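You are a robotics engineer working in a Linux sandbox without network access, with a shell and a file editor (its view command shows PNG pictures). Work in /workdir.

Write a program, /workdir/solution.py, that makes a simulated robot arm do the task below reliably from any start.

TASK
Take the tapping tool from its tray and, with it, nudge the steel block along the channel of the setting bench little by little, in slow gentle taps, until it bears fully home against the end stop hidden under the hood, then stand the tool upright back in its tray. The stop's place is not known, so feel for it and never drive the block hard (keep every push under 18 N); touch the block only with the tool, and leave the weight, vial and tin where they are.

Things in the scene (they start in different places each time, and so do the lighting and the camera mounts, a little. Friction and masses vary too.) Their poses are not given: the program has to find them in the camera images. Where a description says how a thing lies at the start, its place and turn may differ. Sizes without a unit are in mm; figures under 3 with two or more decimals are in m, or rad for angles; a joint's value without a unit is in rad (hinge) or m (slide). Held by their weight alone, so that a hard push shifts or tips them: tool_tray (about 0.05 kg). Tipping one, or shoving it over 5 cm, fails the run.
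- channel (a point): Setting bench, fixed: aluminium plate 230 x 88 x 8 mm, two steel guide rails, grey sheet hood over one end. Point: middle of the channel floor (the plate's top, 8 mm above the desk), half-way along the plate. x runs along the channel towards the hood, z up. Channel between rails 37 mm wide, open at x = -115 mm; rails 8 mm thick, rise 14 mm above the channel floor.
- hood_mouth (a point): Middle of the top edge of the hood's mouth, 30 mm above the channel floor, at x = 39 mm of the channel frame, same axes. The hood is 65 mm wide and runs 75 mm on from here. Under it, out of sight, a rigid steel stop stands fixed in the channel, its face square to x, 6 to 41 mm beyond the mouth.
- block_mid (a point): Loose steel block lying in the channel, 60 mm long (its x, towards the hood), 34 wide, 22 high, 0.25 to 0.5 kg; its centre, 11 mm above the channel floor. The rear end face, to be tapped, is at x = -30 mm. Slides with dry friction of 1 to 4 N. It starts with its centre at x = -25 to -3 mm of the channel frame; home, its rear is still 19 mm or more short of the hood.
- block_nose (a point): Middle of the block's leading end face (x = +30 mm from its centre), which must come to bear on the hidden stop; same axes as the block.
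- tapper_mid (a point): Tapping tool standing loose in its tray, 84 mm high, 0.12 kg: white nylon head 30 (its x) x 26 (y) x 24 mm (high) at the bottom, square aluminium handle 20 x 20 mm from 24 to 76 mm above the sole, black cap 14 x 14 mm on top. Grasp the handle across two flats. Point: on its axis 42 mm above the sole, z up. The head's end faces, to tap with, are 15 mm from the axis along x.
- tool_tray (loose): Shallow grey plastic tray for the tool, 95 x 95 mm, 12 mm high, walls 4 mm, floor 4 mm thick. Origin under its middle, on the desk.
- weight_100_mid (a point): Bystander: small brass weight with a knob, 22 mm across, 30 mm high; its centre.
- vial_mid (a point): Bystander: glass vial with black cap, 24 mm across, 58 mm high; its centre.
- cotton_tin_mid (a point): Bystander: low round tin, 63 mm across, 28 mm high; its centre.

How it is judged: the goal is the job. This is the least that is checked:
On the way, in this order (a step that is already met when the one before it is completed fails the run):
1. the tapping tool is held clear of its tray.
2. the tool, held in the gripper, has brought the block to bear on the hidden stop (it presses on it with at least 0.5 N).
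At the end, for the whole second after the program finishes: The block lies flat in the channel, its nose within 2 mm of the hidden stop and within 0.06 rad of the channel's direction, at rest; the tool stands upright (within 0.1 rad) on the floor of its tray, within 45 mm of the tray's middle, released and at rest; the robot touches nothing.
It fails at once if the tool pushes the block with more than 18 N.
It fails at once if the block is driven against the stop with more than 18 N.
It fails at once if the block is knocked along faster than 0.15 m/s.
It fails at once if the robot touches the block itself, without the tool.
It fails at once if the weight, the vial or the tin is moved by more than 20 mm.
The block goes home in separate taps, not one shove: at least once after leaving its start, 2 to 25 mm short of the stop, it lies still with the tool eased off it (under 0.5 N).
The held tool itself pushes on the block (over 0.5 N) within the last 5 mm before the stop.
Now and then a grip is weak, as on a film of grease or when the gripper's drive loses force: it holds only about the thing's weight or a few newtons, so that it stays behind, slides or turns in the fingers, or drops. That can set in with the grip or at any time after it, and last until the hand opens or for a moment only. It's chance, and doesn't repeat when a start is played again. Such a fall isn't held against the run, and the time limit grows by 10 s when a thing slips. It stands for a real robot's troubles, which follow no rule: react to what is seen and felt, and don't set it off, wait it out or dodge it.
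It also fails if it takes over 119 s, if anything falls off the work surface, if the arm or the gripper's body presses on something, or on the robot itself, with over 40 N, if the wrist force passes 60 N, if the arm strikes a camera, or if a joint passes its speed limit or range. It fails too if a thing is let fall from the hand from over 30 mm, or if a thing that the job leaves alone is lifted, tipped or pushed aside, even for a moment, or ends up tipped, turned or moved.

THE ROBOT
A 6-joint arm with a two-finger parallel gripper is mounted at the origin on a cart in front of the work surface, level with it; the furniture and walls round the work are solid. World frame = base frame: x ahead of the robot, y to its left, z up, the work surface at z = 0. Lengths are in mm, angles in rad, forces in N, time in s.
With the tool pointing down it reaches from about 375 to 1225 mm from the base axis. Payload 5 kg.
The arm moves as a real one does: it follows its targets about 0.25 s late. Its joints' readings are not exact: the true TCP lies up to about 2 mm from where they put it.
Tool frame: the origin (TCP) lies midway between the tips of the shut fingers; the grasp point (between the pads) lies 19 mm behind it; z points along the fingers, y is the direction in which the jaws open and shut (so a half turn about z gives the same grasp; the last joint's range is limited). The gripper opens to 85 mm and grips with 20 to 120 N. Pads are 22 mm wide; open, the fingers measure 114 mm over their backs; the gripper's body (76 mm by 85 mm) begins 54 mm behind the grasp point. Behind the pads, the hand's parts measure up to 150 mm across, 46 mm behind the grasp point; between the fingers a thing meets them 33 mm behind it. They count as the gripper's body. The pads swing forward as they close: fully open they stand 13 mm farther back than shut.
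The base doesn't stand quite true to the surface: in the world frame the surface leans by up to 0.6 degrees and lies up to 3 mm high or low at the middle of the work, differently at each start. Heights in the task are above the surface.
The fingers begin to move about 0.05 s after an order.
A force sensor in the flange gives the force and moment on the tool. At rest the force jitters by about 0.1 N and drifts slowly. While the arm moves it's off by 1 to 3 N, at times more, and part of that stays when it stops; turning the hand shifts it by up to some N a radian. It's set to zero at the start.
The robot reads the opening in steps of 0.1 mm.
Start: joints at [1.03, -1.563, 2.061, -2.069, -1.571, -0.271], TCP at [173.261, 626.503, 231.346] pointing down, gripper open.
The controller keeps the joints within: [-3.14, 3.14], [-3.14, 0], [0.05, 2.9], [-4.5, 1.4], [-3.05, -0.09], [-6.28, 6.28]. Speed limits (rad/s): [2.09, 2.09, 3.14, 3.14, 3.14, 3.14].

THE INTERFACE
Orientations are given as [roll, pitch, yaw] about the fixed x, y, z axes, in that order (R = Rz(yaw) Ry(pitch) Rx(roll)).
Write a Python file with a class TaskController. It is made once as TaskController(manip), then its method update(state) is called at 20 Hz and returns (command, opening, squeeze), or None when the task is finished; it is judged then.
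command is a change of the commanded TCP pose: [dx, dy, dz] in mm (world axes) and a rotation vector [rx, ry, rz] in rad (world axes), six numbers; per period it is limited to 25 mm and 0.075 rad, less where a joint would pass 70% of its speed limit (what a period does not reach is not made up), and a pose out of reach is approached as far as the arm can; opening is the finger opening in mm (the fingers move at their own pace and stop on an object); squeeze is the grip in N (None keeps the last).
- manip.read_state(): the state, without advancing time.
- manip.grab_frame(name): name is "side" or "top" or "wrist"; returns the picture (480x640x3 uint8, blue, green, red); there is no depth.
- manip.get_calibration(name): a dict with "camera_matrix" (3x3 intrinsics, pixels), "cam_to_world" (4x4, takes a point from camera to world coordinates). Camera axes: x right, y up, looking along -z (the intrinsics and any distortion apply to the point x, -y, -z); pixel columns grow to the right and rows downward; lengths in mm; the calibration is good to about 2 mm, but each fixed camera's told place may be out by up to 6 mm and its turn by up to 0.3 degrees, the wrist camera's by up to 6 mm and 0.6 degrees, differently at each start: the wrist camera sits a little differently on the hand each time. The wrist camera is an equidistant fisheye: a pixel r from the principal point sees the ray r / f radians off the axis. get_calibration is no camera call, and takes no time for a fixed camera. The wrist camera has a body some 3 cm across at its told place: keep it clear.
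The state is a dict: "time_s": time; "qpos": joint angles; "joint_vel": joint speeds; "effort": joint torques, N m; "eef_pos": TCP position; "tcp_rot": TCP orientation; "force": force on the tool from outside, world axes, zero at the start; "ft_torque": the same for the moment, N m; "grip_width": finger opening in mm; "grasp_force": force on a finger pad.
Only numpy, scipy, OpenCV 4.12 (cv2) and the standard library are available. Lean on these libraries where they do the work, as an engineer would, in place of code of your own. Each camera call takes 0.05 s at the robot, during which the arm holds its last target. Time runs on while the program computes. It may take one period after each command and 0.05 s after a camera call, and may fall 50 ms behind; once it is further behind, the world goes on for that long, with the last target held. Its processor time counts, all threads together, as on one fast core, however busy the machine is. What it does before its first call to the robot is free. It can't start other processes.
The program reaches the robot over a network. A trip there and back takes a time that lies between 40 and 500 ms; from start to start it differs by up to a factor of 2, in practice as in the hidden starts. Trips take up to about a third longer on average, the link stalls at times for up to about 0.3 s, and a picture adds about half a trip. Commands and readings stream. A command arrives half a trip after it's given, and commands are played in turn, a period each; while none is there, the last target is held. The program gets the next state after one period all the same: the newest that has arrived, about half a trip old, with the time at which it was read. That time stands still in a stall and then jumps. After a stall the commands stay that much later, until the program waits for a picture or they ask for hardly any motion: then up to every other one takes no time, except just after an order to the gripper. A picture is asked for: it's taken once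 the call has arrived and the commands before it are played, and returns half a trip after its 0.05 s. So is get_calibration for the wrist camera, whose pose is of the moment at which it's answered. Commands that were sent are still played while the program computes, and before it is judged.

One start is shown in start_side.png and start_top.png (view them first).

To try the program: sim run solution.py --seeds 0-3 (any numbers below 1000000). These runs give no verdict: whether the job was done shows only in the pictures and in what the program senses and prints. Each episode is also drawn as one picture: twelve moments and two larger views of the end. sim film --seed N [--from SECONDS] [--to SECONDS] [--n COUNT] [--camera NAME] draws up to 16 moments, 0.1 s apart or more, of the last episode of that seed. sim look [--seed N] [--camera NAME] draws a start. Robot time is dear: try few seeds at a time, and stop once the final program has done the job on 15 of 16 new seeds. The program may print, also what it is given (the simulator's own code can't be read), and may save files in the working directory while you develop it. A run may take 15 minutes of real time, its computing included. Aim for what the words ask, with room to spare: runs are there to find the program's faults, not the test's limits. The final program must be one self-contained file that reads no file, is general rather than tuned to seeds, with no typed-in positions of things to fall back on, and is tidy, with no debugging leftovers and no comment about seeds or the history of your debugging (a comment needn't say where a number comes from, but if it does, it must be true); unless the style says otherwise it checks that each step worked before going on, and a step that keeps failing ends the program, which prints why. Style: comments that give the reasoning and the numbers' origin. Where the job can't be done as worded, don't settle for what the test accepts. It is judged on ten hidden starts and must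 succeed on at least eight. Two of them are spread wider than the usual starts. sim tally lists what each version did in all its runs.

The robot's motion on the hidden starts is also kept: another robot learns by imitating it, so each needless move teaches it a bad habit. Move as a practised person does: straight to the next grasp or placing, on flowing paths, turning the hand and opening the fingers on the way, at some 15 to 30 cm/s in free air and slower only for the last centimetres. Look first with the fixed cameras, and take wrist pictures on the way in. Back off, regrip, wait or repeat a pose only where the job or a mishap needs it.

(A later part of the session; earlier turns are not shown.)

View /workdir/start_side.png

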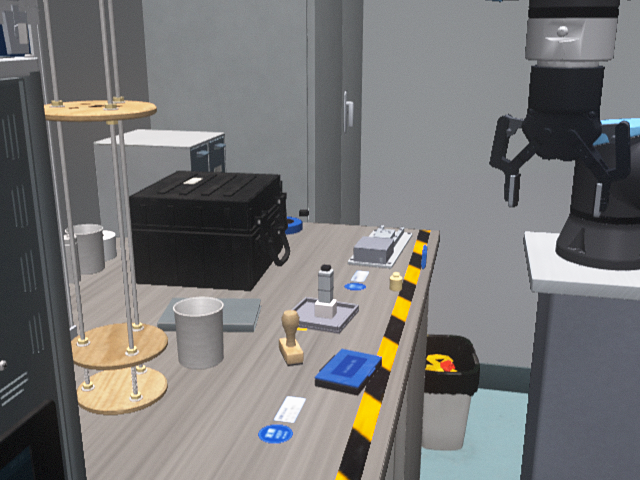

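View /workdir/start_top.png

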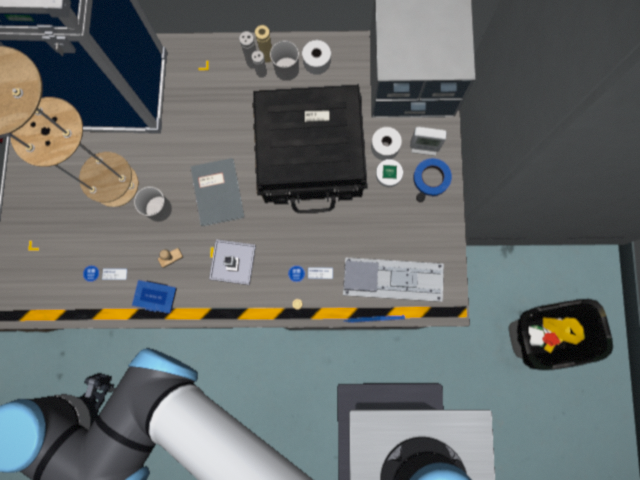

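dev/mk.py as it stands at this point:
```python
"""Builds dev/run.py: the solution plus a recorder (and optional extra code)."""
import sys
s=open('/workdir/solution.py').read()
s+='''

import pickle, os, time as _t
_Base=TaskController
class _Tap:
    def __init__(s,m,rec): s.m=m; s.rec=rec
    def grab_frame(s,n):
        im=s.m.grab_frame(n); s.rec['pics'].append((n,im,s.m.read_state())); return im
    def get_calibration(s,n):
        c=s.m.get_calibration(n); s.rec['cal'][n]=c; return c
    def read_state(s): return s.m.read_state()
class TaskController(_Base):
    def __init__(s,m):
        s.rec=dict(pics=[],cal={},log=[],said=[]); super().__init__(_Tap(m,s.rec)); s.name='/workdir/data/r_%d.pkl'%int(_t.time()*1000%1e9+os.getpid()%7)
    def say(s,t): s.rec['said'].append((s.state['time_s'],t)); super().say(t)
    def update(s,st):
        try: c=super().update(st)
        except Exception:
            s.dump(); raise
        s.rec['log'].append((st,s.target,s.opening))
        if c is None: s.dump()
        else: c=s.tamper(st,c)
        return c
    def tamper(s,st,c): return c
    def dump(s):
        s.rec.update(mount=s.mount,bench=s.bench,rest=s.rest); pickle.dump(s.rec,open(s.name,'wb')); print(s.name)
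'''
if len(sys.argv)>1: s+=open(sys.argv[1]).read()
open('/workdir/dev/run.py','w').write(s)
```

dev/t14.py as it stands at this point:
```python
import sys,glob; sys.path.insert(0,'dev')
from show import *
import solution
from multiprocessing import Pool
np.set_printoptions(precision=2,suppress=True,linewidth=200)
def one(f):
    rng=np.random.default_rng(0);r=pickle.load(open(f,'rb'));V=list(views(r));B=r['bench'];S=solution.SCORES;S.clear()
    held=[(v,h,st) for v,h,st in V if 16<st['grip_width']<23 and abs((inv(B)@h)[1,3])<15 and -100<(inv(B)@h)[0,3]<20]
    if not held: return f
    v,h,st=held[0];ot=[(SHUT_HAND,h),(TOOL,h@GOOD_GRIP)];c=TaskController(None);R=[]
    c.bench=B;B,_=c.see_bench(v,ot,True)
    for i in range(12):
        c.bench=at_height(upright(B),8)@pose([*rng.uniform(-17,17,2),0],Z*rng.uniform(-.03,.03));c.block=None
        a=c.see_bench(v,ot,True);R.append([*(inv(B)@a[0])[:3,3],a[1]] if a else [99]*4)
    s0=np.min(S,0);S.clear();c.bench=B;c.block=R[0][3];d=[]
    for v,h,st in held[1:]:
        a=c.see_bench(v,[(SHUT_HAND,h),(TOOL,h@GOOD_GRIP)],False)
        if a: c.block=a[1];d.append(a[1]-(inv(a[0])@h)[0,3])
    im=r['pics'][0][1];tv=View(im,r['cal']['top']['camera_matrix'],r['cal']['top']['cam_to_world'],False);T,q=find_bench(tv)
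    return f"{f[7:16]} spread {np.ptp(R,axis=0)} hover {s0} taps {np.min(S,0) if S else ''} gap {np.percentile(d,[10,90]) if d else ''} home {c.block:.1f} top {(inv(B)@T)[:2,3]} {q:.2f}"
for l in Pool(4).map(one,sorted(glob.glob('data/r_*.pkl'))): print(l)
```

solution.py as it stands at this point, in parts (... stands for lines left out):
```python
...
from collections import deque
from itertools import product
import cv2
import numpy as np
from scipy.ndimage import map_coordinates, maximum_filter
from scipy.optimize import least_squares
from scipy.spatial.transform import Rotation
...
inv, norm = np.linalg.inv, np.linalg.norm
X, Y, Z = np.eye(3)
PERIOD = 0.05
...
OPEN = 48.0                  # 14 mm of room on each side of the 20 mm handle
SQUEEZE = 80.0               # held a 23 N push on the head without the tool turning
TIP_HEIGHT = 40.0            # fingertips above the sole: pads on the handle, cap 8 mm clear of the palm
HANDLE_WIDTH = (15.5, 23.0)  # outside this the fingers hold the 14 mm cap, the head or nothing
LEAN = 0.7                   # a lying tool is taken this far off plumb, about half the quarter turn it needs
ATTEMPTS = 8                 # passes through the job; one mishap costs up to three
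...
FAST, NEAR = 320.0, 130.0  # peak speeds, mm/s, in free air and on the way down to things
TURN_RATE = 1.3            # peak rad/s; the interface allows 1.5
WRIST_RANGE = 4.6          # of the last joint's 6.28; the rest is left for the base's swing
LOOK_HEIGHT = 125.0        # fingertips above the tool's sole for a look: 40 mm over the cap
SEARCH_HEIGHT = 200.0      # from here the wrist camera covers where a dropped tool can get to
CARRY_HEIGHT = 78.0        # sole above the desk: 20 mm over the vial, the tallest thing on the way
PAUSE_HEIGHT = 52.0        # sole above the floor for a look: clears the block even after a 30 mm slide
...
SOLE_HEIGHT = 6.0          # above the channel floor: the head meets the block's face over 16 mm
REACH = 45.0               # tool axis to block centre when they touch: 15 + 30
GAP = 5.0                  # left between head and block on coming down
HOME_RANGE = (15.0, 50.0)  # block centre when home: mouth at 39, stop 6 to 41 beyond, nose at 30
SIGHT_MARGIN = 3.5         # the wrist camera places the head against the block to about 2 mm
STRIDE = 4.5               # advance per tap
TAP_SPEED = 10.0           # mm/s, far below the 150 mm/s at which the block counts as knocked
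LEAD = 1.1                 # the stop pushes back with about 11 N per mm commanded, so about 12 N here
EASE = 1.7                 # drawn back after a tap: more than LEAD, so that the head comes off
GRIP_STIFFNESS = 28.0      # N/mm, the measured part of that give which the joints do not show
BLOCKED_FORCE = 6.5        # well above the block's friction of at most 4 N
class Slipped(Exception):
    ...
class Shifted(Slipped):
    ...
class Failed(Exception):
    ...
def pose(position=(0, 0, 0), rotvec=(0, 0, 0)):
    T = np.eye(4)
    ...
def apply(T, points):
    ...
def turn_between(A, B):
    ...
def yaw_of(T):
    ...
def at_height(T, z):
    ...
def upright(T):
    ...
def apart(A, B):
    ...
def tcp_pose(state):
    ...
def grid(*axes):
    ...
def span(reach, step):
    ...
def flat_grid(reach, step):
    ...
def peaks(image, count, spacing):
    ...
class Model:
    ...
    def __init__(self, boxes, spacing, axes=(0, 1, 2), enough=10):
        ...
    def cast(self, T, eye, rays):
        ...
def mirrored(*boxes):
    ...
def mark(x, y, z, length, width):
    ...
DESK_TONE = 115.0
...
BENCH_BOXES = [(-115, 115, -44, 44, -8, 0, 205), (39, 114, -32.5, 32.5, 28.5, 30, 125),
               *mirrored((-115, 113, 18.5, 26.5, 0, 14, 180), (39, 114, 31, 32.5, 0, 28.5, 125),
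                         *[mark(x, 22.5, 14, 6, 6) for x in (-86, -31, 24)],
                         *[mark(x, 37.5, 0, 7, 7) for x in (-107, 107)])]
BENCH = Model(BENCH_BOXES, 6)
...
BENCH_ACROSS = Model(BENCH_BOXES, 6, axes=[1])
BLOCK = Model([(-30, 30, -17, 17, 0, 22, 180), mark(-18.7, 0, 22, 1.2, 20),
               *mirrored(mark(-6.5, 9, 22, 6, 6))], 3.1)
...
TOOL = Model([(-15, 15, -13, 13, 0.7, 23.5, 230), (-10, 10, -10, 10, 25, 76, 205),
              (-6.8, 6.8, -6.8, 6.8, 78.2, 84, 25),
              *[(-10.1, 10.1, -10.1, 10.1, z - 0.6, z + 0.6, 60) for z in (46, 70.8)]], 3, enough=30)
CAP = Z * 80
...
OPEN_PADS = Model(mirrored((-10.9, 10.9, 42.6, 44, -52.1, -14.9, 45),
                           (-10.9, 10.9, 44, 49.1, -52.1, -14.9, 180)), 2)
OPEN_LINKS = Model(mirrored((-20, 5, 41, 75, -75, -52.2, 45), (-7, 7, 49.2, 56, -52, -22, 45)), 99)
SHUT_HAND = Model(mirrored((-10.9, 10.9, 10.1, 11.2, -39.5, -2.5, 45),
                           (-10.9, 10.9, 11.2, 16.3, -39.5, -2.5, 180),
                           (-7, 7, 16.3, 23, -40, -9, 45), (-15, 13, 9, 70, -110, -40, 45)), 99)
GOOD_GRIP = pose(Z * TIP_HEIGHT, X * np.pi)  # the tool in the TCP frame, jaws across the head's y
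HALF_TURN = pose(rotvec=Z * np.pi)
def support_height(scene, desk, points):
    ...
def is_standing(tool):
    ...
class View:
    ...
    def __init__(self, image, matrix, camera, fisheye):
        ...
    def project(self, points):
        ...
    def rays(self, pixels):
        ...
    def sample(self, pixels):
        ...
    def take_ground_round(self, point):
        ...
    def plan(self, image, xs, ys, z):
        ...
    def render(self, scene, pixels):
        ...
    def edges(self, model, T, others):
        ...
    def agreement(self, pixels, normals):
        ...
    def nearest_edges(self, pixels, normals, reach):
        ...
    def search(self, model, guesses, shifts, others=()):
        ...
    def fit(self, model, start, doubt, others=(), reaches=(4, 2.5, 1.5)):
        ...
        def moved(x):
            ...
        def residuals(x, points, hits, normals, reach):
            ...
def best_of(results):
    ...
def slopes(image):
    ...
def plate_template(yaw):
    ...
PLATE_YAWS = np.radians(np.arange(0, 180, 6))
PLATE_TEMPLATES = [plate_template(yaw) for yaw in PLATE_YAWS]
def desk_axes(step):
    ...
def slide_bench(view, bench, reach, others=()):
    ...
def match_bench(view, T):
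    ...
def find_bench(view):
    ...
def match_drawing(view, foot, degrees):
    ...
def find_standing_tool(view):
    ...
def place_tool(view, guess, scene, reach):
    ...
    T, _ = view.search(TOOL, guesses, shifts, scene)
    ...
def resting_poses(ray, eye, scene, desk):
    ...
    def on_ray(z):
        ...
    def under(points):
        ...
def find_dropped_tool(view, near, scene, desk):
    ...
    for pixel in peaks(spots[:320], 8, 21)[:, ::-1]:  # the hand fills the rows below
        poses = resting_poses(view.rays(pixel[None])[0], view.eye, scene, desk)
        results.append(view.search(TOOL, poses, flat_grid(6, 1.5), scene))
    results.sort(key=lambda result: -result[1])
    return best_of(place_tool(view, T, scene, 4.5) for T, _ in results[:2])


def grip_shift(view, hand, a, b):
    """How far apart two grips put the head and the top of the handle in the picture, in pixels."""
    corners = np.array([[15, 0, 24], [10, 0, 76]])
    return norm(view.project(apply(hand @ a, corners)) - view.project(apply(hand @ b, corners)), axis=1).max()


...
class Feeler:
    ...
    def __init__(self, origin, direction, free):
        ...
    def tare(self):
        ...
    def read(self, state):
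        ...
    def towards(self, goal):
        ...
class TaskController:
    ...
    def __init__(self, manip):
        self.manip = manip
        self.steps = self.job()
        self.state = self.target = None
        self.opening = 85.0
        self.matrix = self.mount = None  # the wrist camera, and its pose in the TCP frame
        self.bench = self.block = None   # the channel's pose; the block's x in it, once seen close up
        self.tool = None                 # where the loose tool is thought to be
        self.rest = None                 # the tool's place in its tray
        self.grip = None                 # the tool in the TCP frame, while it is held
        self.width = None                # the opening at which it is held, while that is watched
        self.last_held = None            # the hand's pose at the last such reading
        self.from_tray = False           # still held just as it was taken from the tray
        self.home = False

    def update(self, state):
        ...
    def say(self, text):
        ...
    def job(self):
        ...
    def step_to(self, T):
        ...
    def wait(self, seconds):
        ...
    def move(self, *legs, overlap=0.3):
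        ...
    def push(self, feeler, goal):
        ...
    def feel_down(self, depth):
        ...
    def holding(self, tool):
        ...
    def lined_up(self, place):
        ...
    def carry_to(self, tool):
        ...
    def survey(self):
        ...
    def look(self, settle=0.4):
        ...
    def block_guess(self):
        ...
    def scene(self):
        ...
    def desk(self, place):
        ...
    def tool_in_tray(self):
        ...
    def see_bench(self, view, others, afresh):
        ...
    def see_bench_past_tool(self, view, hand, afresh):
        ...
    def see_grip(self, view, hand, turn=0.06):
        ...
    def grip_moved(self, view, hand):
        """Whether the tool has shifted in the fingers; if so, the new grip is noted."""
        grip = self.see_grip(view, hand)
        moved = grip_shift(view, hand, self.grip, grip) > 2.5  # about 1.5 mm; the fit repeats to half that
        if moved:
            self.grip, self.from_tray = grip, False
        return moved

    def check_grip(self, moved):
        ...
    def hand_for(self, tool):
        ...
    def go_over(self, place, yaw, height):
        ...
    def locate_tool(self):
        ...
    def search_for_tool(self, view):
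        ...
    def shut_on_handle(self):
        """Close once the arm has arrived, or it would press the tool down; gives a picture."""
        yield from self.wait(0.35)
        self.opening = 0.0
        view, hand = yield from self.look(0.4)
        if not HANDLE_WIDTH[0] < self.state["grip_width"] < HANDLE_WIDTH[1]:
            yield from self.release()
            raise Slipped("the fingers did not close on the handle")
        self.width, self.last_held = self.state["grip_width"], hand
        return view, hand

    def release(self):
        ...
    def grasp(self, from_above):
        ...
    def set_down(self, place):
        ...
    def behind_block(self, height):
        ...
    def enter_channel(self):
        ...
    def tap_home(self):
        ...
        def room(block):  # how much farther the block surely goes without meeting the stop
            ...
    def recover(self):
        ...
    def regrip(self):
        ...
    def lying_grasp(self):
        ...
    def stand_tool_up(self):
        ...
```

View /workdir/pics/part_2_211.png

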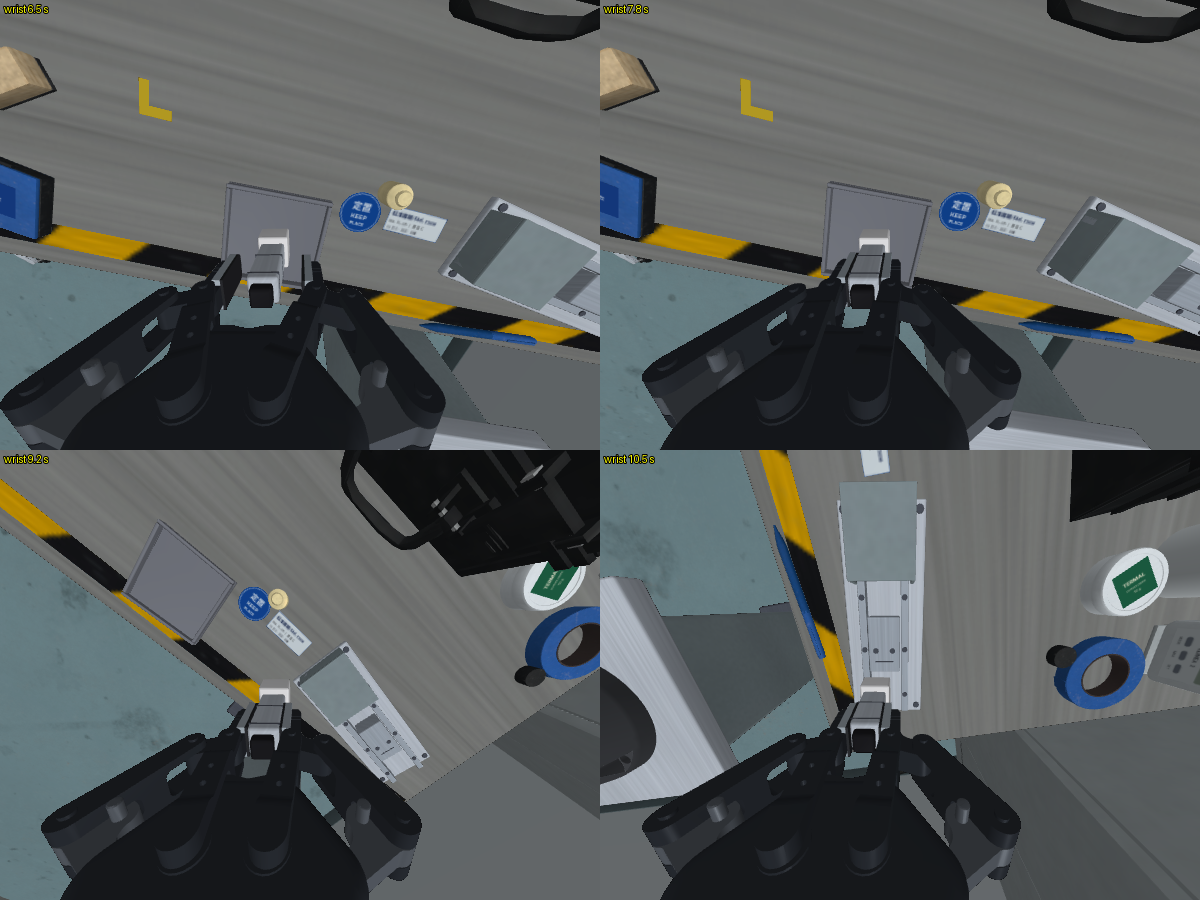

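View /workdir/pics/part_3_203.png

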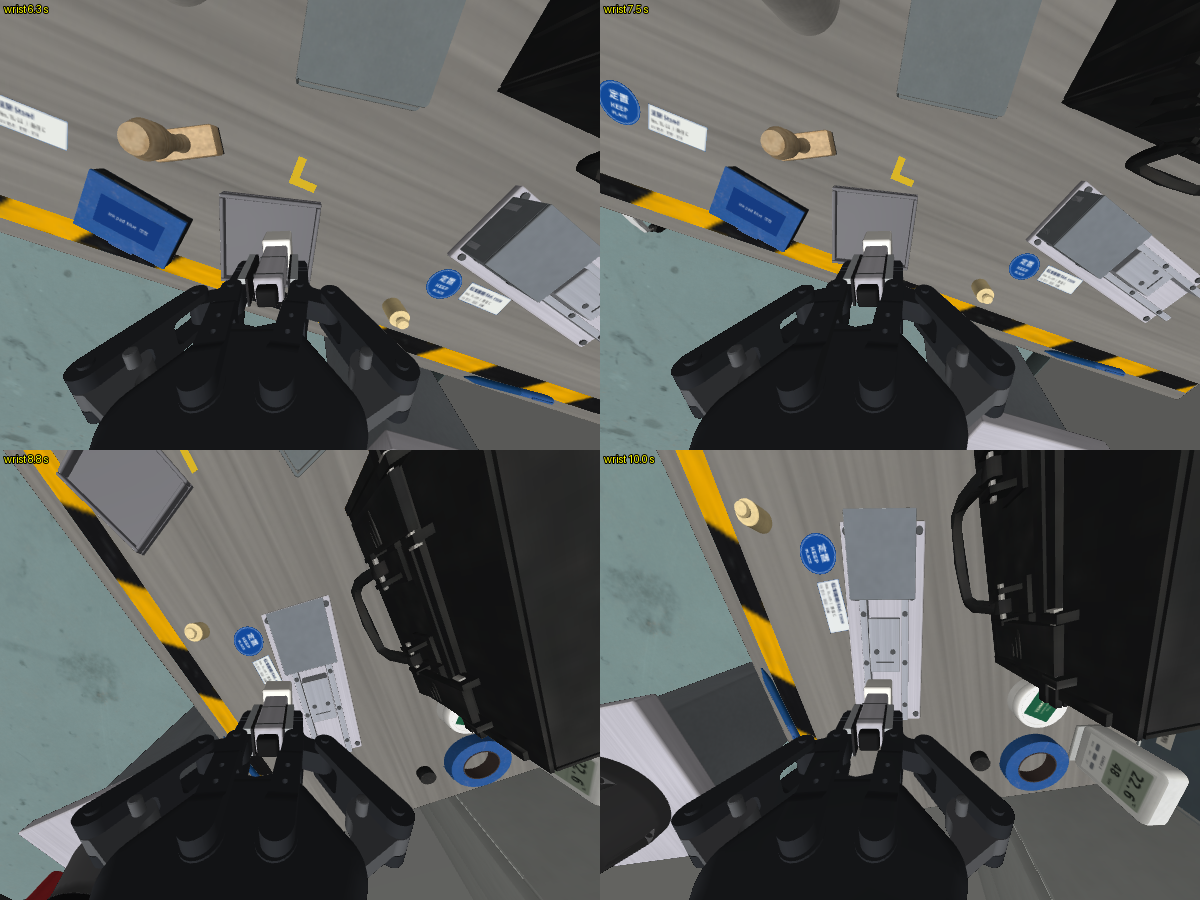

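```bash
cd /workdir && cat dev/mode.txt && sim run dev/run.py --seeds 203,211 2>&1 | awk '/ grip \[/{n++; if(n>7) next} /^seed/{n=0} {print}' | tail -50
```

```text
seed 203: ran (39.19 s, 1.41 s of it while the program computed)
  peaks (forces smoothed over 0.04 s; joint_speed as a share of its limit): {'wrist_N': 10.7, 'joint_speed': 0.48}
  printed:
       place [441.2 470.7   4.6] [0. 0. 1.] 0.39 0.78
       6.7 grip [-2.4 -0.4 43. ] 0.002 px 2.2 block None F 78
       10.1 grip [-3.1 -0.5 45.4] 0.014 px 0.8 block None F 78
       13.1 grip [-1.9 -0.6 43.9] 0.015 px 1.4 block -9.3 F 78
       14.8 grip [-1.8 -0.6 43.6] 0.015 px 1.5 block -4.3 F 78
       16.6 grip [-1.8 -0.6 43.8] 0.016 px 1.5 block 0.3 F 78
       18.3 grip [-1.8 -0.6 43.8] 0.017 px 1.5 block 4.7 F 78
       20.9 grip [-1.7 -0.6 43.7] 0.017 px 1.5 block 9.2 F 78
     31.8 s  the block bears on the stop, 17 mm inside the hood
       place [440.3 470.9   4.5] [0. 0. 1.] 0.42 0.76
     37.5 s  done: the block is home and the tool stands in its tray
       low {'pads': 0.82, 'bench': 0.82, 'block': 0.73} bench [517. 180.   7.] 1.39
    /workdir/data/r_217504460.pkl
seed 211: ran (58.33 s, 1.51 s of it while the program computed)
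  peaks (forces smoothed over 0.04 s; joint_speed as a share of its limit): {'wrist_N': 12.28, 'joint_speed': 0.6}
  printed:
       place [415.5 351.8   1.7] [0. 0. 1.] 0.23 0.85
       7.4 grip [-0.2  0.8 38.5] -0.002 px 2.5 block None F 79
       10.9 grip [-1.8 -0.6 41.2] 0.002 px 2.3 block None F 78
       14.0 grip [-1.7 -0.5 40.5] -0.004 px 2.4 block -24.0 F 78
       15.8 grip [-1.8 -0.5 40.6] -0.003 px 2.4 block -21.3 F 78
       17.5 grip [-1.8 -0.5 40.5] -0.004 px 2.4 block -16.4 F 78
       19.3 grip [-1.8 -0.5 40.6] -0.003 px 2.4 block -12.0 F 78
       21.0 grip [-1.7 -0.5 40.5] -0.004 px 2.4 block -7.4 F 78
     50.9 s  the block bears on the stop, 29 mm inside the hood
       place [415.3 351.6   2.6] [0. 0. 1.] 0.21 0.8
     56.7 s  done: the block is home and the tool stands in its tray
       low {'pads': 0.87, 'bench': 0.72, 'block': 0.56} bench [445.  57.   3.] 1.41
    /workdir/data/r_217504485.pkl
seed 203 drawn, picture: /workdir/pics/film_54_203.png
seed 211 drawn, picture: /workdir/pics/film_54_211.png
2 run
```

```bash
cd /workdir && cat > dev/t20.py <<'E'
import pickle,sys,numpy as np,cv2
sys.path.insert(0,'/workdir')
from solution import *
rows=[]
for f in sys.argv[1:]:
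    r=pickle.load(open(f,'rb'))
    pics=[p for p in r['pics'] if p[0]=='wrist']
    row=[]
    for n,im,st in pics[2:6]:
        print(f,round(st['time_s'],2),st['grip_width'],round(st['grasp_force']),np.round(st['eef_pos'],1),np.abs(st['joint_vel']).max().round(3))
        row.append(cv2.resize(im[230:350,240:340],None,fx=4,fy=4,interpolation=cv2.INTER_CUBIC))
    rows.append(np.hstack(row))
cv2.imwrite('data/m.png',np.vstack(rows))
E
python3 dev/t20.py data/r_217504460.pkl data/r_217504485.pkl
```

View /workdir/data/m.png

```text
data/r_217504460.pkl 6.65 18.98 78 [441.4 470.8  44.8] 0.001
data/r_217504460.pkl 10.07 18.98 78 [503.6 129.7 103. ] 0.003
data/r_217504460.pkl 13.1 18.98 78 [508.  132.2  56.5] 0.002
data/r_217504460.pkl 14.81 18.98 78 [508.8 136.6  56.5] 0.002
data/r_217504485.pkl 7.38 19.126 79 [415.7 351.9  41.9] 0.001
data/r_217504485.pkl 10.9 19.126 78 [429.9  -6.2  98.9] 0.012
data/r_217504485.pkl 13.96 19.126 78 [432.8  -7.2  47.8] 0.001
data/r_217504485.pkl 15.76 19.126 78 [433.4  -2.8  47.8] 0.002
```

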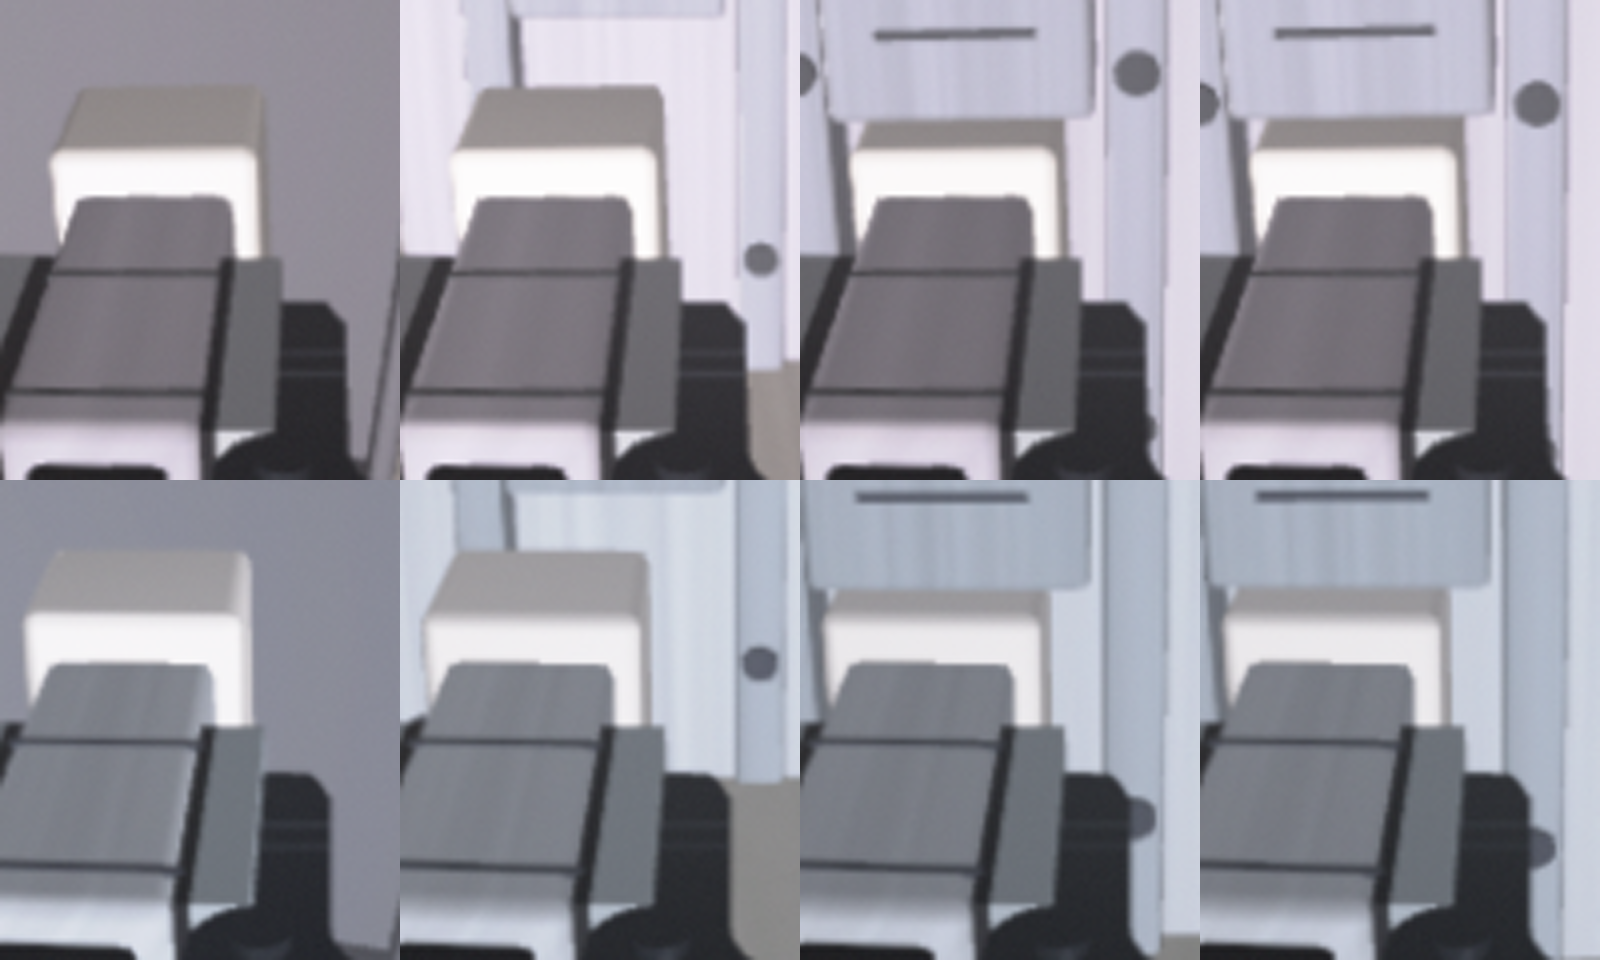

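```bash
cd /workdir && cat > dev/t21.py <<'E'
import pickle,sys,glob,numpy as np,cv2
sys.path.insert(0,'/workdir')
from solution import *
def shifts(before,now,hand,grip):
    out=[]
    for point in ([10,0,30],[10,0,76]):
        c=now.project(apply(hand@grip,np.array(point,float)))
        c=tuple(map(float,c))
        patch=cv2.getRectSubPix(before.grey,(21,25),c); wide=cv2.getRectSubPix(now.grey,(21,41),c)
        _,like,_,(_,row)=cv2.minMaxLoc(cv2.matchTemplate(wide,patch,cv2.TM_CCOEFF_NORMED))
        out.append((row-8,round(like,2)))
    return out
for f in sorted(glob.glob('data/r_*.pkl')):
    r=pickle.load(open(f,'rb'))
    if r.get('mount') is None: continue
    M=r['cal']['wrist']['camera_matrix']; ref=None; good=[]; odd=[]
    said=r['said']
    for n,im,st in r['pics']:
        if n!='wrist': continue
        hand=tcp_pose(st); v=View(im,M,hand@r['mount'],True)
        if not 15.5<st['grip_width']<23: ref=None; continue
        if ref is None: ref=v; continue
        s=shifts(ref,v,hand,pose([-1.5,0,1.5])@GOOD_GRIP)
        if max(abs(a) for a,_ in s)<=1 and min(b for _,b in s)>0.8: good.append((max(abs(a) for a,_ in s),min(b for _,b in s)))
        else: odd.append((round(st['time_s'],1),s)); ref=v
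    print(f[7:],len(good),max([g[0] for g in good]+[0]),min([g[1] for g in good]+[1]),odd,[(round(t,1),x[8:30]) for t,x in said if 'mishap' in x])
E
python3 dev/t21.py
```

```text
215010768.pkl 11 0 0.99 [] []
215323579.pkl 11 0 1.0 [] []
215323700.pkl 15 0 1.0 [] []
215323755.pkl 8 0 1.0 [] []
215323761.pkl 12 0 1.0 [] []
215345697.pkl 16 0 1.0 [] []
215348756.pkl 10 0 1.0 [] []
215754654.pkl 18 0 1.0 [] []
215795752.pkl 8 0 1.0 [(19.5, [(-3, 1.0), (-5, 0.98)]), (22.3, [(3, 1.0), (6, 1.0)])] [(19.5, 'the tool has shifted i')]
215817624.pkl 0 0 1 [] [(9.2, 'the fingers have lost ')]
215953676.pkl 2 0 1.0 [] [(9.2, 'the fingers have lost ')]
216130271.pkl 0 0 1 [] [(10.5, 'the fingers have lost ')]
216150622.pkl 12 1 0.98 [] [(7.7, 'the grip has gone weak'), (36.8, 'the fingers have lost ')]
216188338.pkl 0 0 1 [] [(8.9, 'the fingers have lost ')]
216257724.pkl 6 0 1.0 [] [(9.9, 'the fingers have lost ')]
216292490.pkl 11 0 0.99 [] [(8.9, 'the fingers have lost ')]
216342546.pkl 10 0 1.0 [(16.2, [(-4, 1.0), (-8, 0.98)]), (19.3, [(3, 1.0), (6, 1.0)])] [(16.2, 'the tool has shifted i'), (38.6, 'the fingers have lost ')]
216449514.pkl 8 0 1.0 [] [(9.9, 'the fingers have lost ')]
216493260.pkl 18 1 0.94 [(17.4, [(-4, 0.97), (-8, 0.66)]), (20.2, [(6, 0.82), (8, 0.89)])] [(17.4, 'the tool has shifted i'), (20.2, 'the grip has gone weak')]
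216493280.pkl 10 0 1.0 [] []
216493288.pkl 13 0 1.0 [] []
216493304.pkl 8 0 1.0 [] []
216516735.pkl 14 0 0.98 [] []
216516848.pkl 13 0 1.0 [] []
216706463.pkl 12 0 1.0 [] []
216735026.pkl 11 0 1.0 [] []
216761777.pkl 9 0 1.0 [] []
216784054.pkl 11 0 1.0 [(9.4, [(1, 1.0), (2, 0.99)])] [(7.5, 'the grip has gone weak')]
216808954.pkl 17 0 0.99 [] []
216838447.pkl 2 0 1.0 [] []
217208344.pkl 11 0 1.0 [] [(33.7, 'the fingers have lost ')]
217243876.pkl 10 0 1.0 [] [(9.4, 'the fingers have lost ')]
217280021.pkl 9 1 1.0 [] [(7.2, 'the grip has gone weak'), (11.4, 'the fingers have lost ')]
217504460.pkl 10 0 1.0 [] []
217504485.pkl 17 0 0.98 [] []
```

```bash
cd /workdir && python3 - <<'E'
s=open('solution.py').read()
def rep(a,b):
    global s
    assert s.count(a)==1,a
    s=s.replace(a,b)
rep('''def grip_shift(view, hand, a, b):''','''def looks_unmoved(before, view, tool):
    """Whether both ends of the held tool's handle show where they did in an earlier wrist picture.

    Unlike an edge fit, this is not swayed by what lies behind the tool. Any slip between
    flat pads shows as a shift up or down the picture.
    """
    for centre in view.project(apply(tool, np.array([[10, 0, 30], [10, 0, 76]]))).tolist():
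        patch, strip = cv2.getRectSubPix(before.grey, (21, 25), centre), cv2.getRectSubPix(view.grey, (21, 41), centre)
        _, likeness, _, (_, row) = cv2.minMaxLoc(cv2.matchTemplate(strip, patch, cv2.TM_CCOEFF_NORMED))
        if abs(row - 8) > 1 or likeness < 0.9:  # row 8 is the strip's middle; slips measured 3 pixels or more
            return False
    return True


def grip_shift(view, hand, a, b):''')
rep('''        patch, strip = cv2.getRectSubPix(before.grey, (21, 25), centre), cv2.getRectSubPix(view.grey, (21, 41), centre)
''','''        patch = cv2.getRectSubPix(before.grey, (21, 25), centre)
        strip = cv2.getRectSubPix(view.grey, (21, 41), centre)
''')
rep('''        grip = self.see_grip(view, hand)
        moved = grip_shift(view, hand, self.grip, grip) > 2.5  # about 1.5 mm; the fit repeats to half that
        if moved:
            self.grip, self.from_tray = grip, False
''','''        if looks_unmoved(self.grip_view, view, hand @ self.grip):
            return False
        grip = self.see_grip(view, hand)
        moved = grip_shift(view, hand, self.grip, grip) > 2.5  # about 1.5 mm, too little to matter
        if moved:
            self.grip, self.grip_view, self.from_tray = grip, view, False
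''')
rep("# about 1.5 mm, too little to matter","# about 1.5 mm; less does not matter")
rep('''        self.width, self.last_held = self.state["grip_width"], hand
''','''        self.width, self.last_held, self.grip_view = self.state["grip_width"], hand, view
''')
rep('''        self.width = None                # the opening''','''        self.grip_view = None            # the wrist picture which that was read from
        self.width = None                # the opening''')
open('solution.py','w').write(s)
E
awk 'length>118{print FILENAME": "FNR": "length}' solution.py; python3 dev/mk.py dev/extra.py; echo "blip2 block 5" > dev/mode.txt; sim run dev/run.py --seeds 203 2>&1 | tail -20; : > dev/mode.txt
```

```text
seed 203: ran (45.63 s, 1.01 s of it while the program computed)
  peaks (forces smoothed over 0.04 s; joint_speed as a share of its limit): {'wrist_N': 11.23, 'joint_speed': 0.46}
  printed:
       place [441.2 470.7   4.6] [0. 0. 1.] 0.39 0.78
       6.6 grip [-2.3 -0.3 42.8] 0.001 px 2.2 block None F 13
      6.6 s  mishap: the grip has gone weak
       8.7 grip [-0.  -0.4 40.3] 0.003 px 0.8 block None F 11
      8.7 s  mishap: the grip has gone weak
       10.6 grip [ 0.  -0.2 40.2] 0.003 px 1.1 block None F 78
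    TAMPER at 21.7
       24.4 grip [-0.  -0.6 47. ] 0.022 px 6.5 block 8.6 F 79
     24.4 s  mishap: the tool has shifted in the fingers
       26.6 grip [ 0.8 -0.3 38.4] -0.001 px 1.1 block 13.5 F 78
     38.2 s  the block bears on the stop, 16 mm inside the hood
       place [440.2 471.2   3.8] [0. 0. 1.] 0.38 0.79
     44.0 s  done: the block is home and the tool stands in its tray
       low {'pads': 0.82, 'bench': 0.71, 'block': 0.81} bench [517. 180.   6.] 1.39
    /workdir/data/r_217603765.pkl
seed 203 drawn, picture: /workdir/pics/film_55_203.png
1 run
```

```bash
cd /workdir && python3 - <<'E'
import pickle,numpy as np
r=pickle.load(open('data/r_217603765.pkl','rb'))
for i,(st,T,o) in enumerate(r['log']):
    if 5.5<st['time_s']<11.2 and i%2==0: print(round(st['time_s'],2),o,round(st['grip_width'],1),round(st['grasp_force']),np.round(st['eef_pos'],1),np.round(st['force'],1))
E
```

```text
5.57 48.0 48.0 0 [441.3 471.   68.9] [-1.5  2.8  0.3]
5.68 48.0 48.0 0 [441.2 470.8  57.6] [-1.1  2.8  0.2]
5.72 0.0 48.0 0 [441.2 470.7  54.5] [-0.8  2.7 -0.2]
5.81 0.0 48.0 0 [441.1 470.6  49.9] [-0.5  2.1 -0.1]
5.92 0.0 48.0 0 [441.  470.6  46.8] [-0.7  2.2  0.2]
6.09 0.0 48.0 0 [441.1 470.6  45.1] [-0.6  2.9  0.3]
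6.19 0.0 38.4 0 [441.1 470.6  44.8] [-0.5  2.4  0.2]
6.72 0.0 19.9 11 [441.2 470.7  44.7] [-0.3  2.9  1.5]
6.83 0.0 19.9 11 [441.2 470.7  44.7] [-0.2  2.5  1.4]
6.95 0.0 19.9 11 [441.2 470.7  44.6] [-0.6  2.5  1.2]
7.03 0.0 19.9 11 [441.3 470.7  44.7] [-0.3  2.6  0.2]
7.12 48.0 19.9 10 [441.1 470.7  44.8] [-0.5  2.5 -0.7]
7.22 48.0 19.9 10 [441.2 470.8  44.9] [-0.6  2.6 -0.7]
7.34 48.0 19.9 10 [441.2 470.8  45. ] [-0.6  2.5 -0.5]
7.43 48.0 19.9 10 [441.2 470.8  45.1] [-0.8  2.9 -1. ]
7.53 48.0 30.7 0 [441.2 470.8  45.1] [-0.6  2.5  0.4]
7.64 48.0 46.7 0 [441.3 470.9  45.2] [-0.8  2.7  0.2]
7.73 48.0 48.0 0 [441.  470.8  44.7] [-0.6  2.5  0.5]
7.83 0.0 48.0 0 [440.1 470.5  43.5] [-1.2  2.6  0. ]
7.94 0.0 48.0 0 [439.5 470.3  42.6] [-0.3  2.3 -0.2]
8.04 0.0 48.0 0 [439.3 470.2  42.2] [-0.6  2.7 -0.1]
8.13 0.0 44.4 0 [439.1 470.2  42. ] [-0.6  2.5  0.1]
8.72 0.0 19.9 11 [439.1 470.2  42. ] [-0.   2.3  1.3]
8.76 0.0 19.9 10 [439.1 470.2  42. ] [-0.1  2.4  0.9]
8.92 0.0 19.9 10 [439.1 470.2  42. ] [-0.4  2.4  1.4]
9.0 0.0 19.9 10 [439.1 470.2  42. ] [-0.1  2.5  1.2]
9.12 48.0 19.9 10 [439.  470.1  42. ] [-0.8  2.3 -0.8]
9.18 48.0 19.9 10 [439.1 470.2  42.1] [-0.8  2.3 -1.2]
9.3 48.0 19.9 10 [439.1 470.2  42.3] [-0.4  2.4 -1.2]
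9.4 48.0 19.9 10 [439.1 470.2  42.3] [-0.6  2.6 -1. ]
9.53 48.0 29.5 0 [439.2 470.3  42.4] [-0.8  2.6  0.3]
9.62 48.0 44.4 0 [439.2 470.2  42.4] [-0.6  2.6  0. ]
9.72 0.0 48.0 0 [439.2 470.3  42.3] [-0.8  2.8 -0.1]
9.84 0.0 48.0 0 [439.  470.4  41.9] [-0.5  2.4 -0.3]
9.92 0.0 48.0 0 [439.  470.5  41.8] [-0.6  2.5  0. ]
10.03 0.0 48.0 0 [439.  470.5  41.8] [-0.8  2.6 -0.4]
10.13 0.0 37.2 0 [439.  470.5  41.7] [-0.5  2.6 -0.1]
10.67 0.0 19.1 78 [439.2 470.7  41.9] [0.  2.4 2.1]
10.79 0.0 19.1 78 [439.1 470.6  41.9] [-0.2  2.5  2.4]
10.92 0.0 19.1 78 [439.2 470.6  41.9] [0.1 2.4 1.8]
11.0 0.0 19.1 78 [439.1 470.6  41.9] [-0.3  2.7  0.2]
11.0 0.0 19.1 78 [439.1 470.6  41.9] [-0.3  2.7  0.2]
11.17 0.0 19.1 78 [438.7 470.4  45.6] [-1.1  2.4 -2.4]
```

```bash
cd /workdir && md5sum solution.py && sim run solution.py --seeds 220-223 2>&1 | grep -v drawn; sim run solution.py --seeds 224-227 2>&1 | grep -v drawn
```

```text
f1f8507ba5fe2fc4890cecc4b17c2e4d  solution.py
seed 220: ran (36.22 s, 0.92 s of it while the program computed)
  peaks (forces smoothed over 0.04 s; joint_speed as a share of its limit): {'wrist_N': 9.76, 'joint_speed': 0.47}
  printed:
     29.6 s  the block bears on the stop, 17 mm inside the hood
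     34.6 s  done: the block is home and the tool stands in its tray
seed 221: ran (46.65 s, 0.92 s of it while the program computed)
  peaks (forces smoothed over 0.04 s; joint_speed as a share of its limit): {'wrist_N': 11.05, 'joint_speed': 0.51}
  printed:
     38.7 s  the block bears on the stop, 17 mm inside the hood
     45.1 s  done: the block is home and the tool stands in its tray
seed 222: ran (59.66 s, 0.96 s of it while the program computed)
  peaks (forces smoothed over 0.04 s; joint_speed as a share of its limit): {'wrist_N': 10.48, 'joint_speed': 0.53}
  printed:
     51.9 s  the block bears on the stop, 37 mm inside the hood
     58.0 s  done: the block is home and the tool stands in its tray
seed 223: ran (54.29 s, 0.92 s of it while the program computed)
  peaks (forces smoothed over 0.04 s; joint_speed as a share of its limit): {'wrist_N': 10.98, 'joint_speed': 0.47}
  printed:
     47.1 s  the block bears on the stop, 30 mm inside the hood
     52.7 s  done: the block is home and the tool stands in its tray
4 run
seed 224: ran (61.38 s, 0.95 s of it while the program computed)
  peaks (forces smoothed over 0.04 s; joint_speed as a share of its limit): {'wrist_N': 11.4, 'joint_speed': 0.55}
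  printed:
     15.8 s  mishap: the tool has shifted in the fingers
     53.4 s  the block bears on the stop, 34 mm inside the hood
     59.8 s  done: the block is home and the tool stands in its tray
seed 225: ran (53.13 s, 0.92 s of it while the program computed)
  peaks (forces smoothed over 0.04 s; joint_speed as a share of its limit): {'wrist_N': 10.76, 'joint_speed': 0.3}
  printed:
     45.5 s  the block bears on the stop, 29 mm inside the hood
     51.5 s  done: the block is home and the tool stands in its tray
seed 226: ran (45.41 s, 0.84 s of it while the program computed)
  peaks (forces smoothed over 0.04 s; joint_speed as a share of its limit): {'wrist_N': 10.15, 'joint_speed': 0.53}
  printed:
     38.1 s  the block bears on the stop, 27 mm inside the hood
     43.8 s  done: the block is home and the tool stands in its tray
seed 227: ran (58.63 s, 0.91 s of it while the program computed)
  peaks (forces smoothed over 0.04 s; joint_speed as a share of its limit): {'wrist_N': 11.05, 'joint_speed': 0.57}
  printed:
      7.3 s  mishap: the grip has gone weak
     50.9 s  the block bears on the stop, 36 mm inside the hood
     57.1 s  done: the block is home and the tool stands in its tray
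4 run
```

```bash
cd /workdir && sim run solution.py --seeds 228-231 2>&1 | grep -v drawn; sim run solution.py --seeds 232-235 2>&1 | grep -v drawn; sim film --seed 224 --from 13.5 --to 19.5 --n 4 --camera wrist
```

```text
seed 228: ran (63.21 s, 0.96 s of it while the program computed)
  peaks (forces smoothed over 0.04 s; joint_speed as a share of its limit): {'wrist_N': 12.51, 'joint_speed': 0.56}
  printed:
     54.8 s  the block bears on the stop, 32 mm inside the hood
     61.5 s  done: the block is home and the tool stands in its tray
seed 229: ran (55.43 s, 0.87 s of it while the program computed)
  peaks (forces smoothed over 0.04 s; joint_speed as a share of its limit): {'wrist_N': 9.82, 'joint_speed': 0.54}
  printed:
     48.2 s  the block bears on the stop, 36 mm inside the hood
     53.9 s  done: the block is home and the tool stands in its tray
seed 230: ran (47.58 s, 0.83 s of it while the program computed)
  peaks (forces smoothed over 0.04 s; joint_speed as a share of its limit): {'wrist_N': 9.49, 'joint_speed': 0.28}
  printed:
      7.2 s  mishap: the grip has gone weak
     39.9 s  the block bears on the stop, 20 mm inside the hood
     46.0 s  done: the block is home and the tool stands in its tray
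seed 231: ran (46.59 s, 0.94 s of it while the program computed)
  peaks (forces smoothed over 0.04 s; joint_speed as a share of its limit): {'wrist_N': 11.63, 'joint_speed': 0.53}
  printed:
     38.7 s  the block bears on the stop, 25 mm inside the hood
     45.0 s  done: the block is home and the tool stands in its tray
4 run
seed 232: ran (48.76 s, 0.96 s of it while the program computed)
  peaks (forces smoothed over 0.04 s; joint_speed as a share of its limit): {'wrist_N': 11.44, 'joint_speed': 0.5}
  printed:
     40.1 s  the block bears on the stop, 18 mm inside the hood
     47.1 s  done: the block is home and the tool stands in its tray
seed 233: ran (40.73 s, 0.92 s of it while the program computed)
  peaks (forces smoothed over 0.04 s; joint_speed as a share of its limit): {'wrist_N': 10.83, 'joint_speed': 0.3}
  printed:
     32.8 s  the block bears on the stop, 10 mm inside the hood
     39.1 s  done: the block is home and the tool stands in its tray
seed 234: ran (46.8 s, 0.87 s of it while the program computed)
  peaks (forces smoothed over 0.04 s; joint_speed as a share of its limit): {'wrist_N': 11.59, 'joint_speed': 0.46}
  printed:
     39.2 s  the block bears on the stop, 23 mm inside the hood
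     45.2 s  done: the block is home and the tool stands in its tray
seed 235: ran (57.13 s, 0.92 s of it while the program computed)
  peaks (forces smoothed over 0.04 s; joint_speed as a share of its limit): {'wrist_N': 11.25, 'joint_speed': 0.47}
  printed:
     49.4 s  the block bears on the stop, 38 mm inside the hood
     55.5 s  done: the block is home and the tool stands in its tray
4 run
picture: /workdir/pics/part_4_224.png
```

```bash
cd /workdir && python3 - <<'E'
import cv2,glob,numpy as np,os
t=[]
for s in range(220,236):
    f=max(glob.glob(f'pics/film_*_{s}.png'),key=os.path.getmtime)
    im=cv2.imread(f)[675:1125,0:600][60:330,:]
    im=cv2.resize(im,None,fx=0.8,fy=0.8,interpolation=cv2.INTER_AREA)
    cv2.putText(im,str(s),(4,18),0,0.6,(0,255,255),2); t.append(im)
cv2.imwrite('data/m.png',np.vstack([np.hstack(t[i:i+4]) for i in range(0,16,4)]))
E
sim tally | tail -5; md5sum solution.py
```

View /workdir/data/m.png

View /workdir/pics/part_4_224.png

```text
version 12, dev/run.py: 6 runs, on seeds 17,24,78,82,87,92; peak wrist force 11 N, highest fall 0 mm, largest shift of a thing to be left alone 0 mm
version 13, solution.py: 14 runs, on seeds 82,92,200-211; peak wrist force 13 N, highest fall 2 mm, largest shift of a thing to be left alone 0 mm
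version 14, dev/run.py: 5 runs, on seeds 3,5,7,203,211; peak wrist force 20 N, highest fall 56 mm, largest shift of a thing to be left alone 0 mm
version 15, dev/run.py: 1 runs, on seeds 203; peak wrist force 11 N, highest fall 1 mm, largest shift of a thing to be left alone 0 mm
version 16, solution.py as it stands: 16 runs, on seeds 220-235; peak wrist force 12 N, highest fall 0 mm, largest shift of a thing to be left alone 0 mm
f1f8507ba5fe2fc4890cecc4b17c2e4d  solution.py
```

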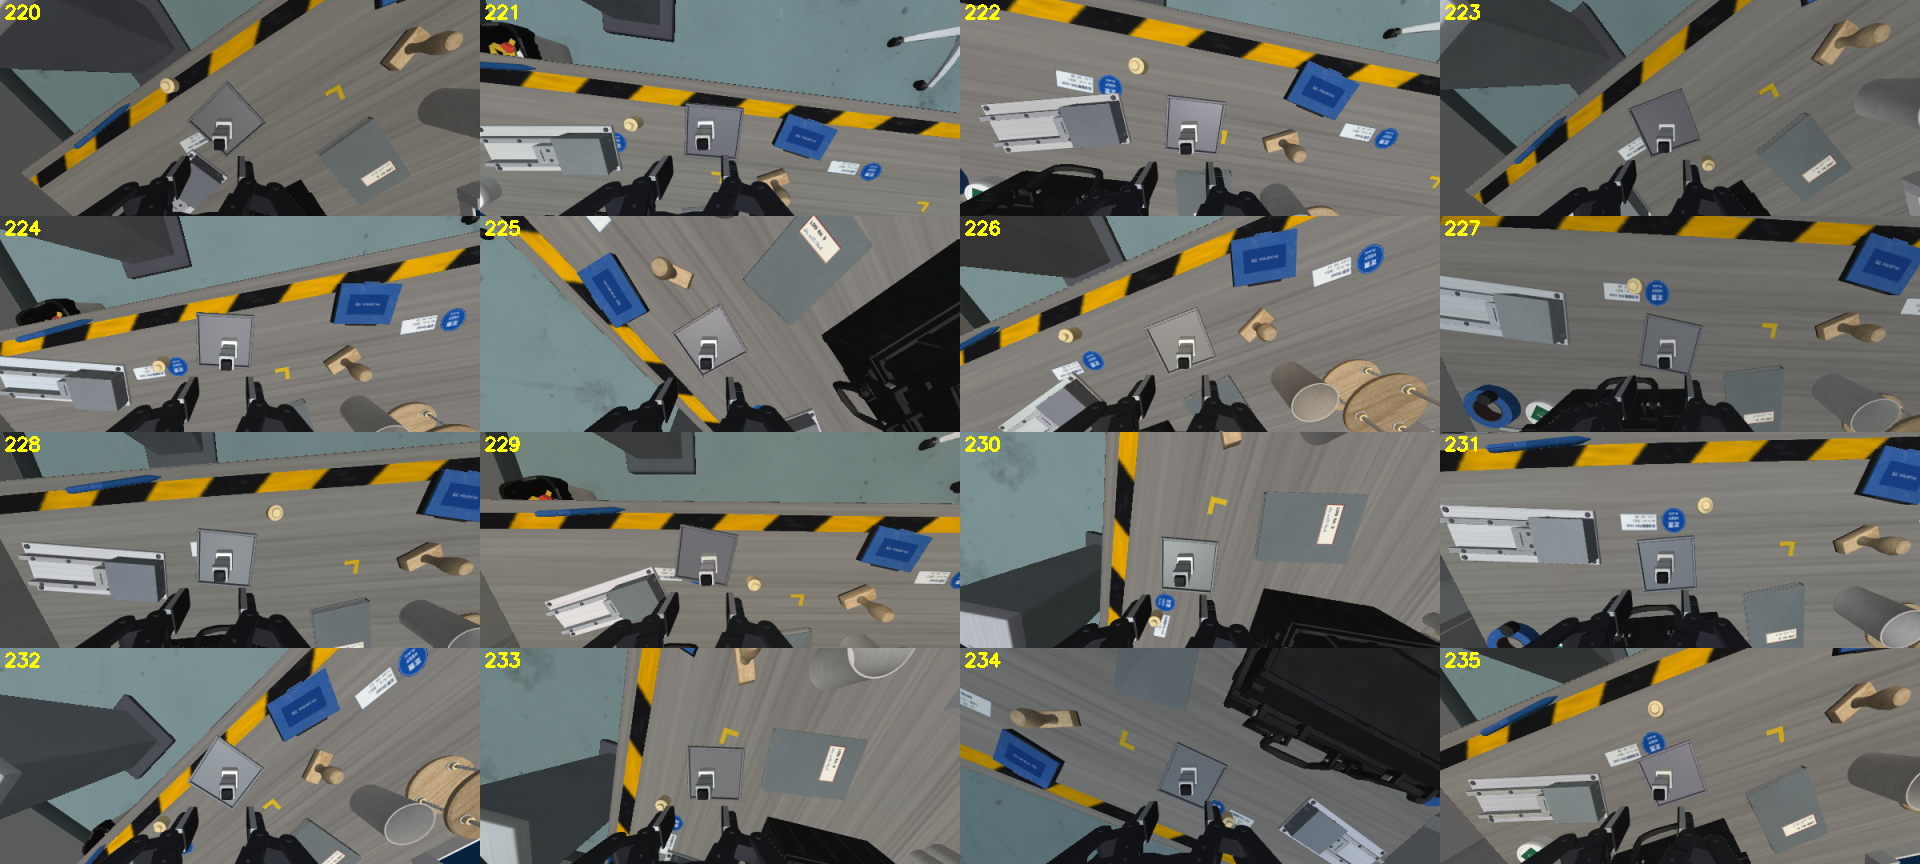

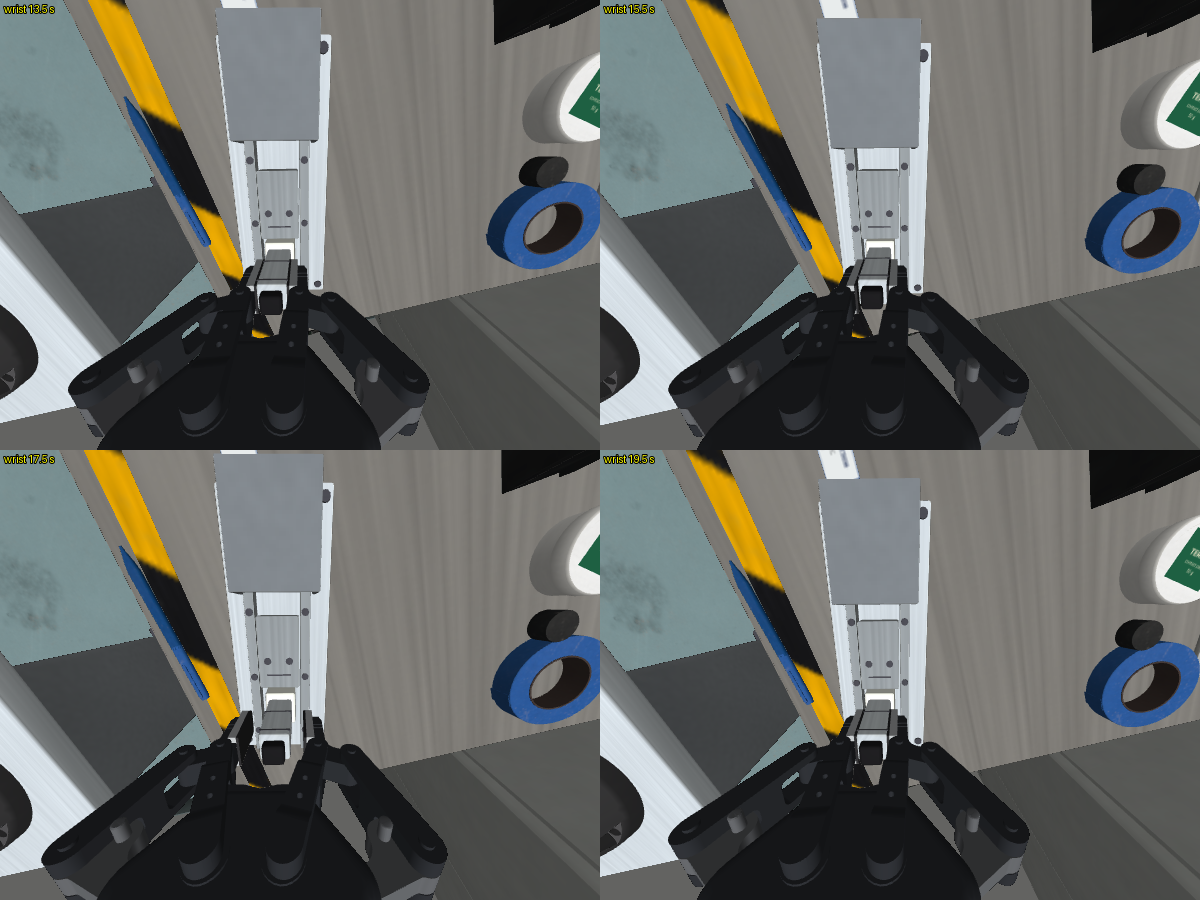

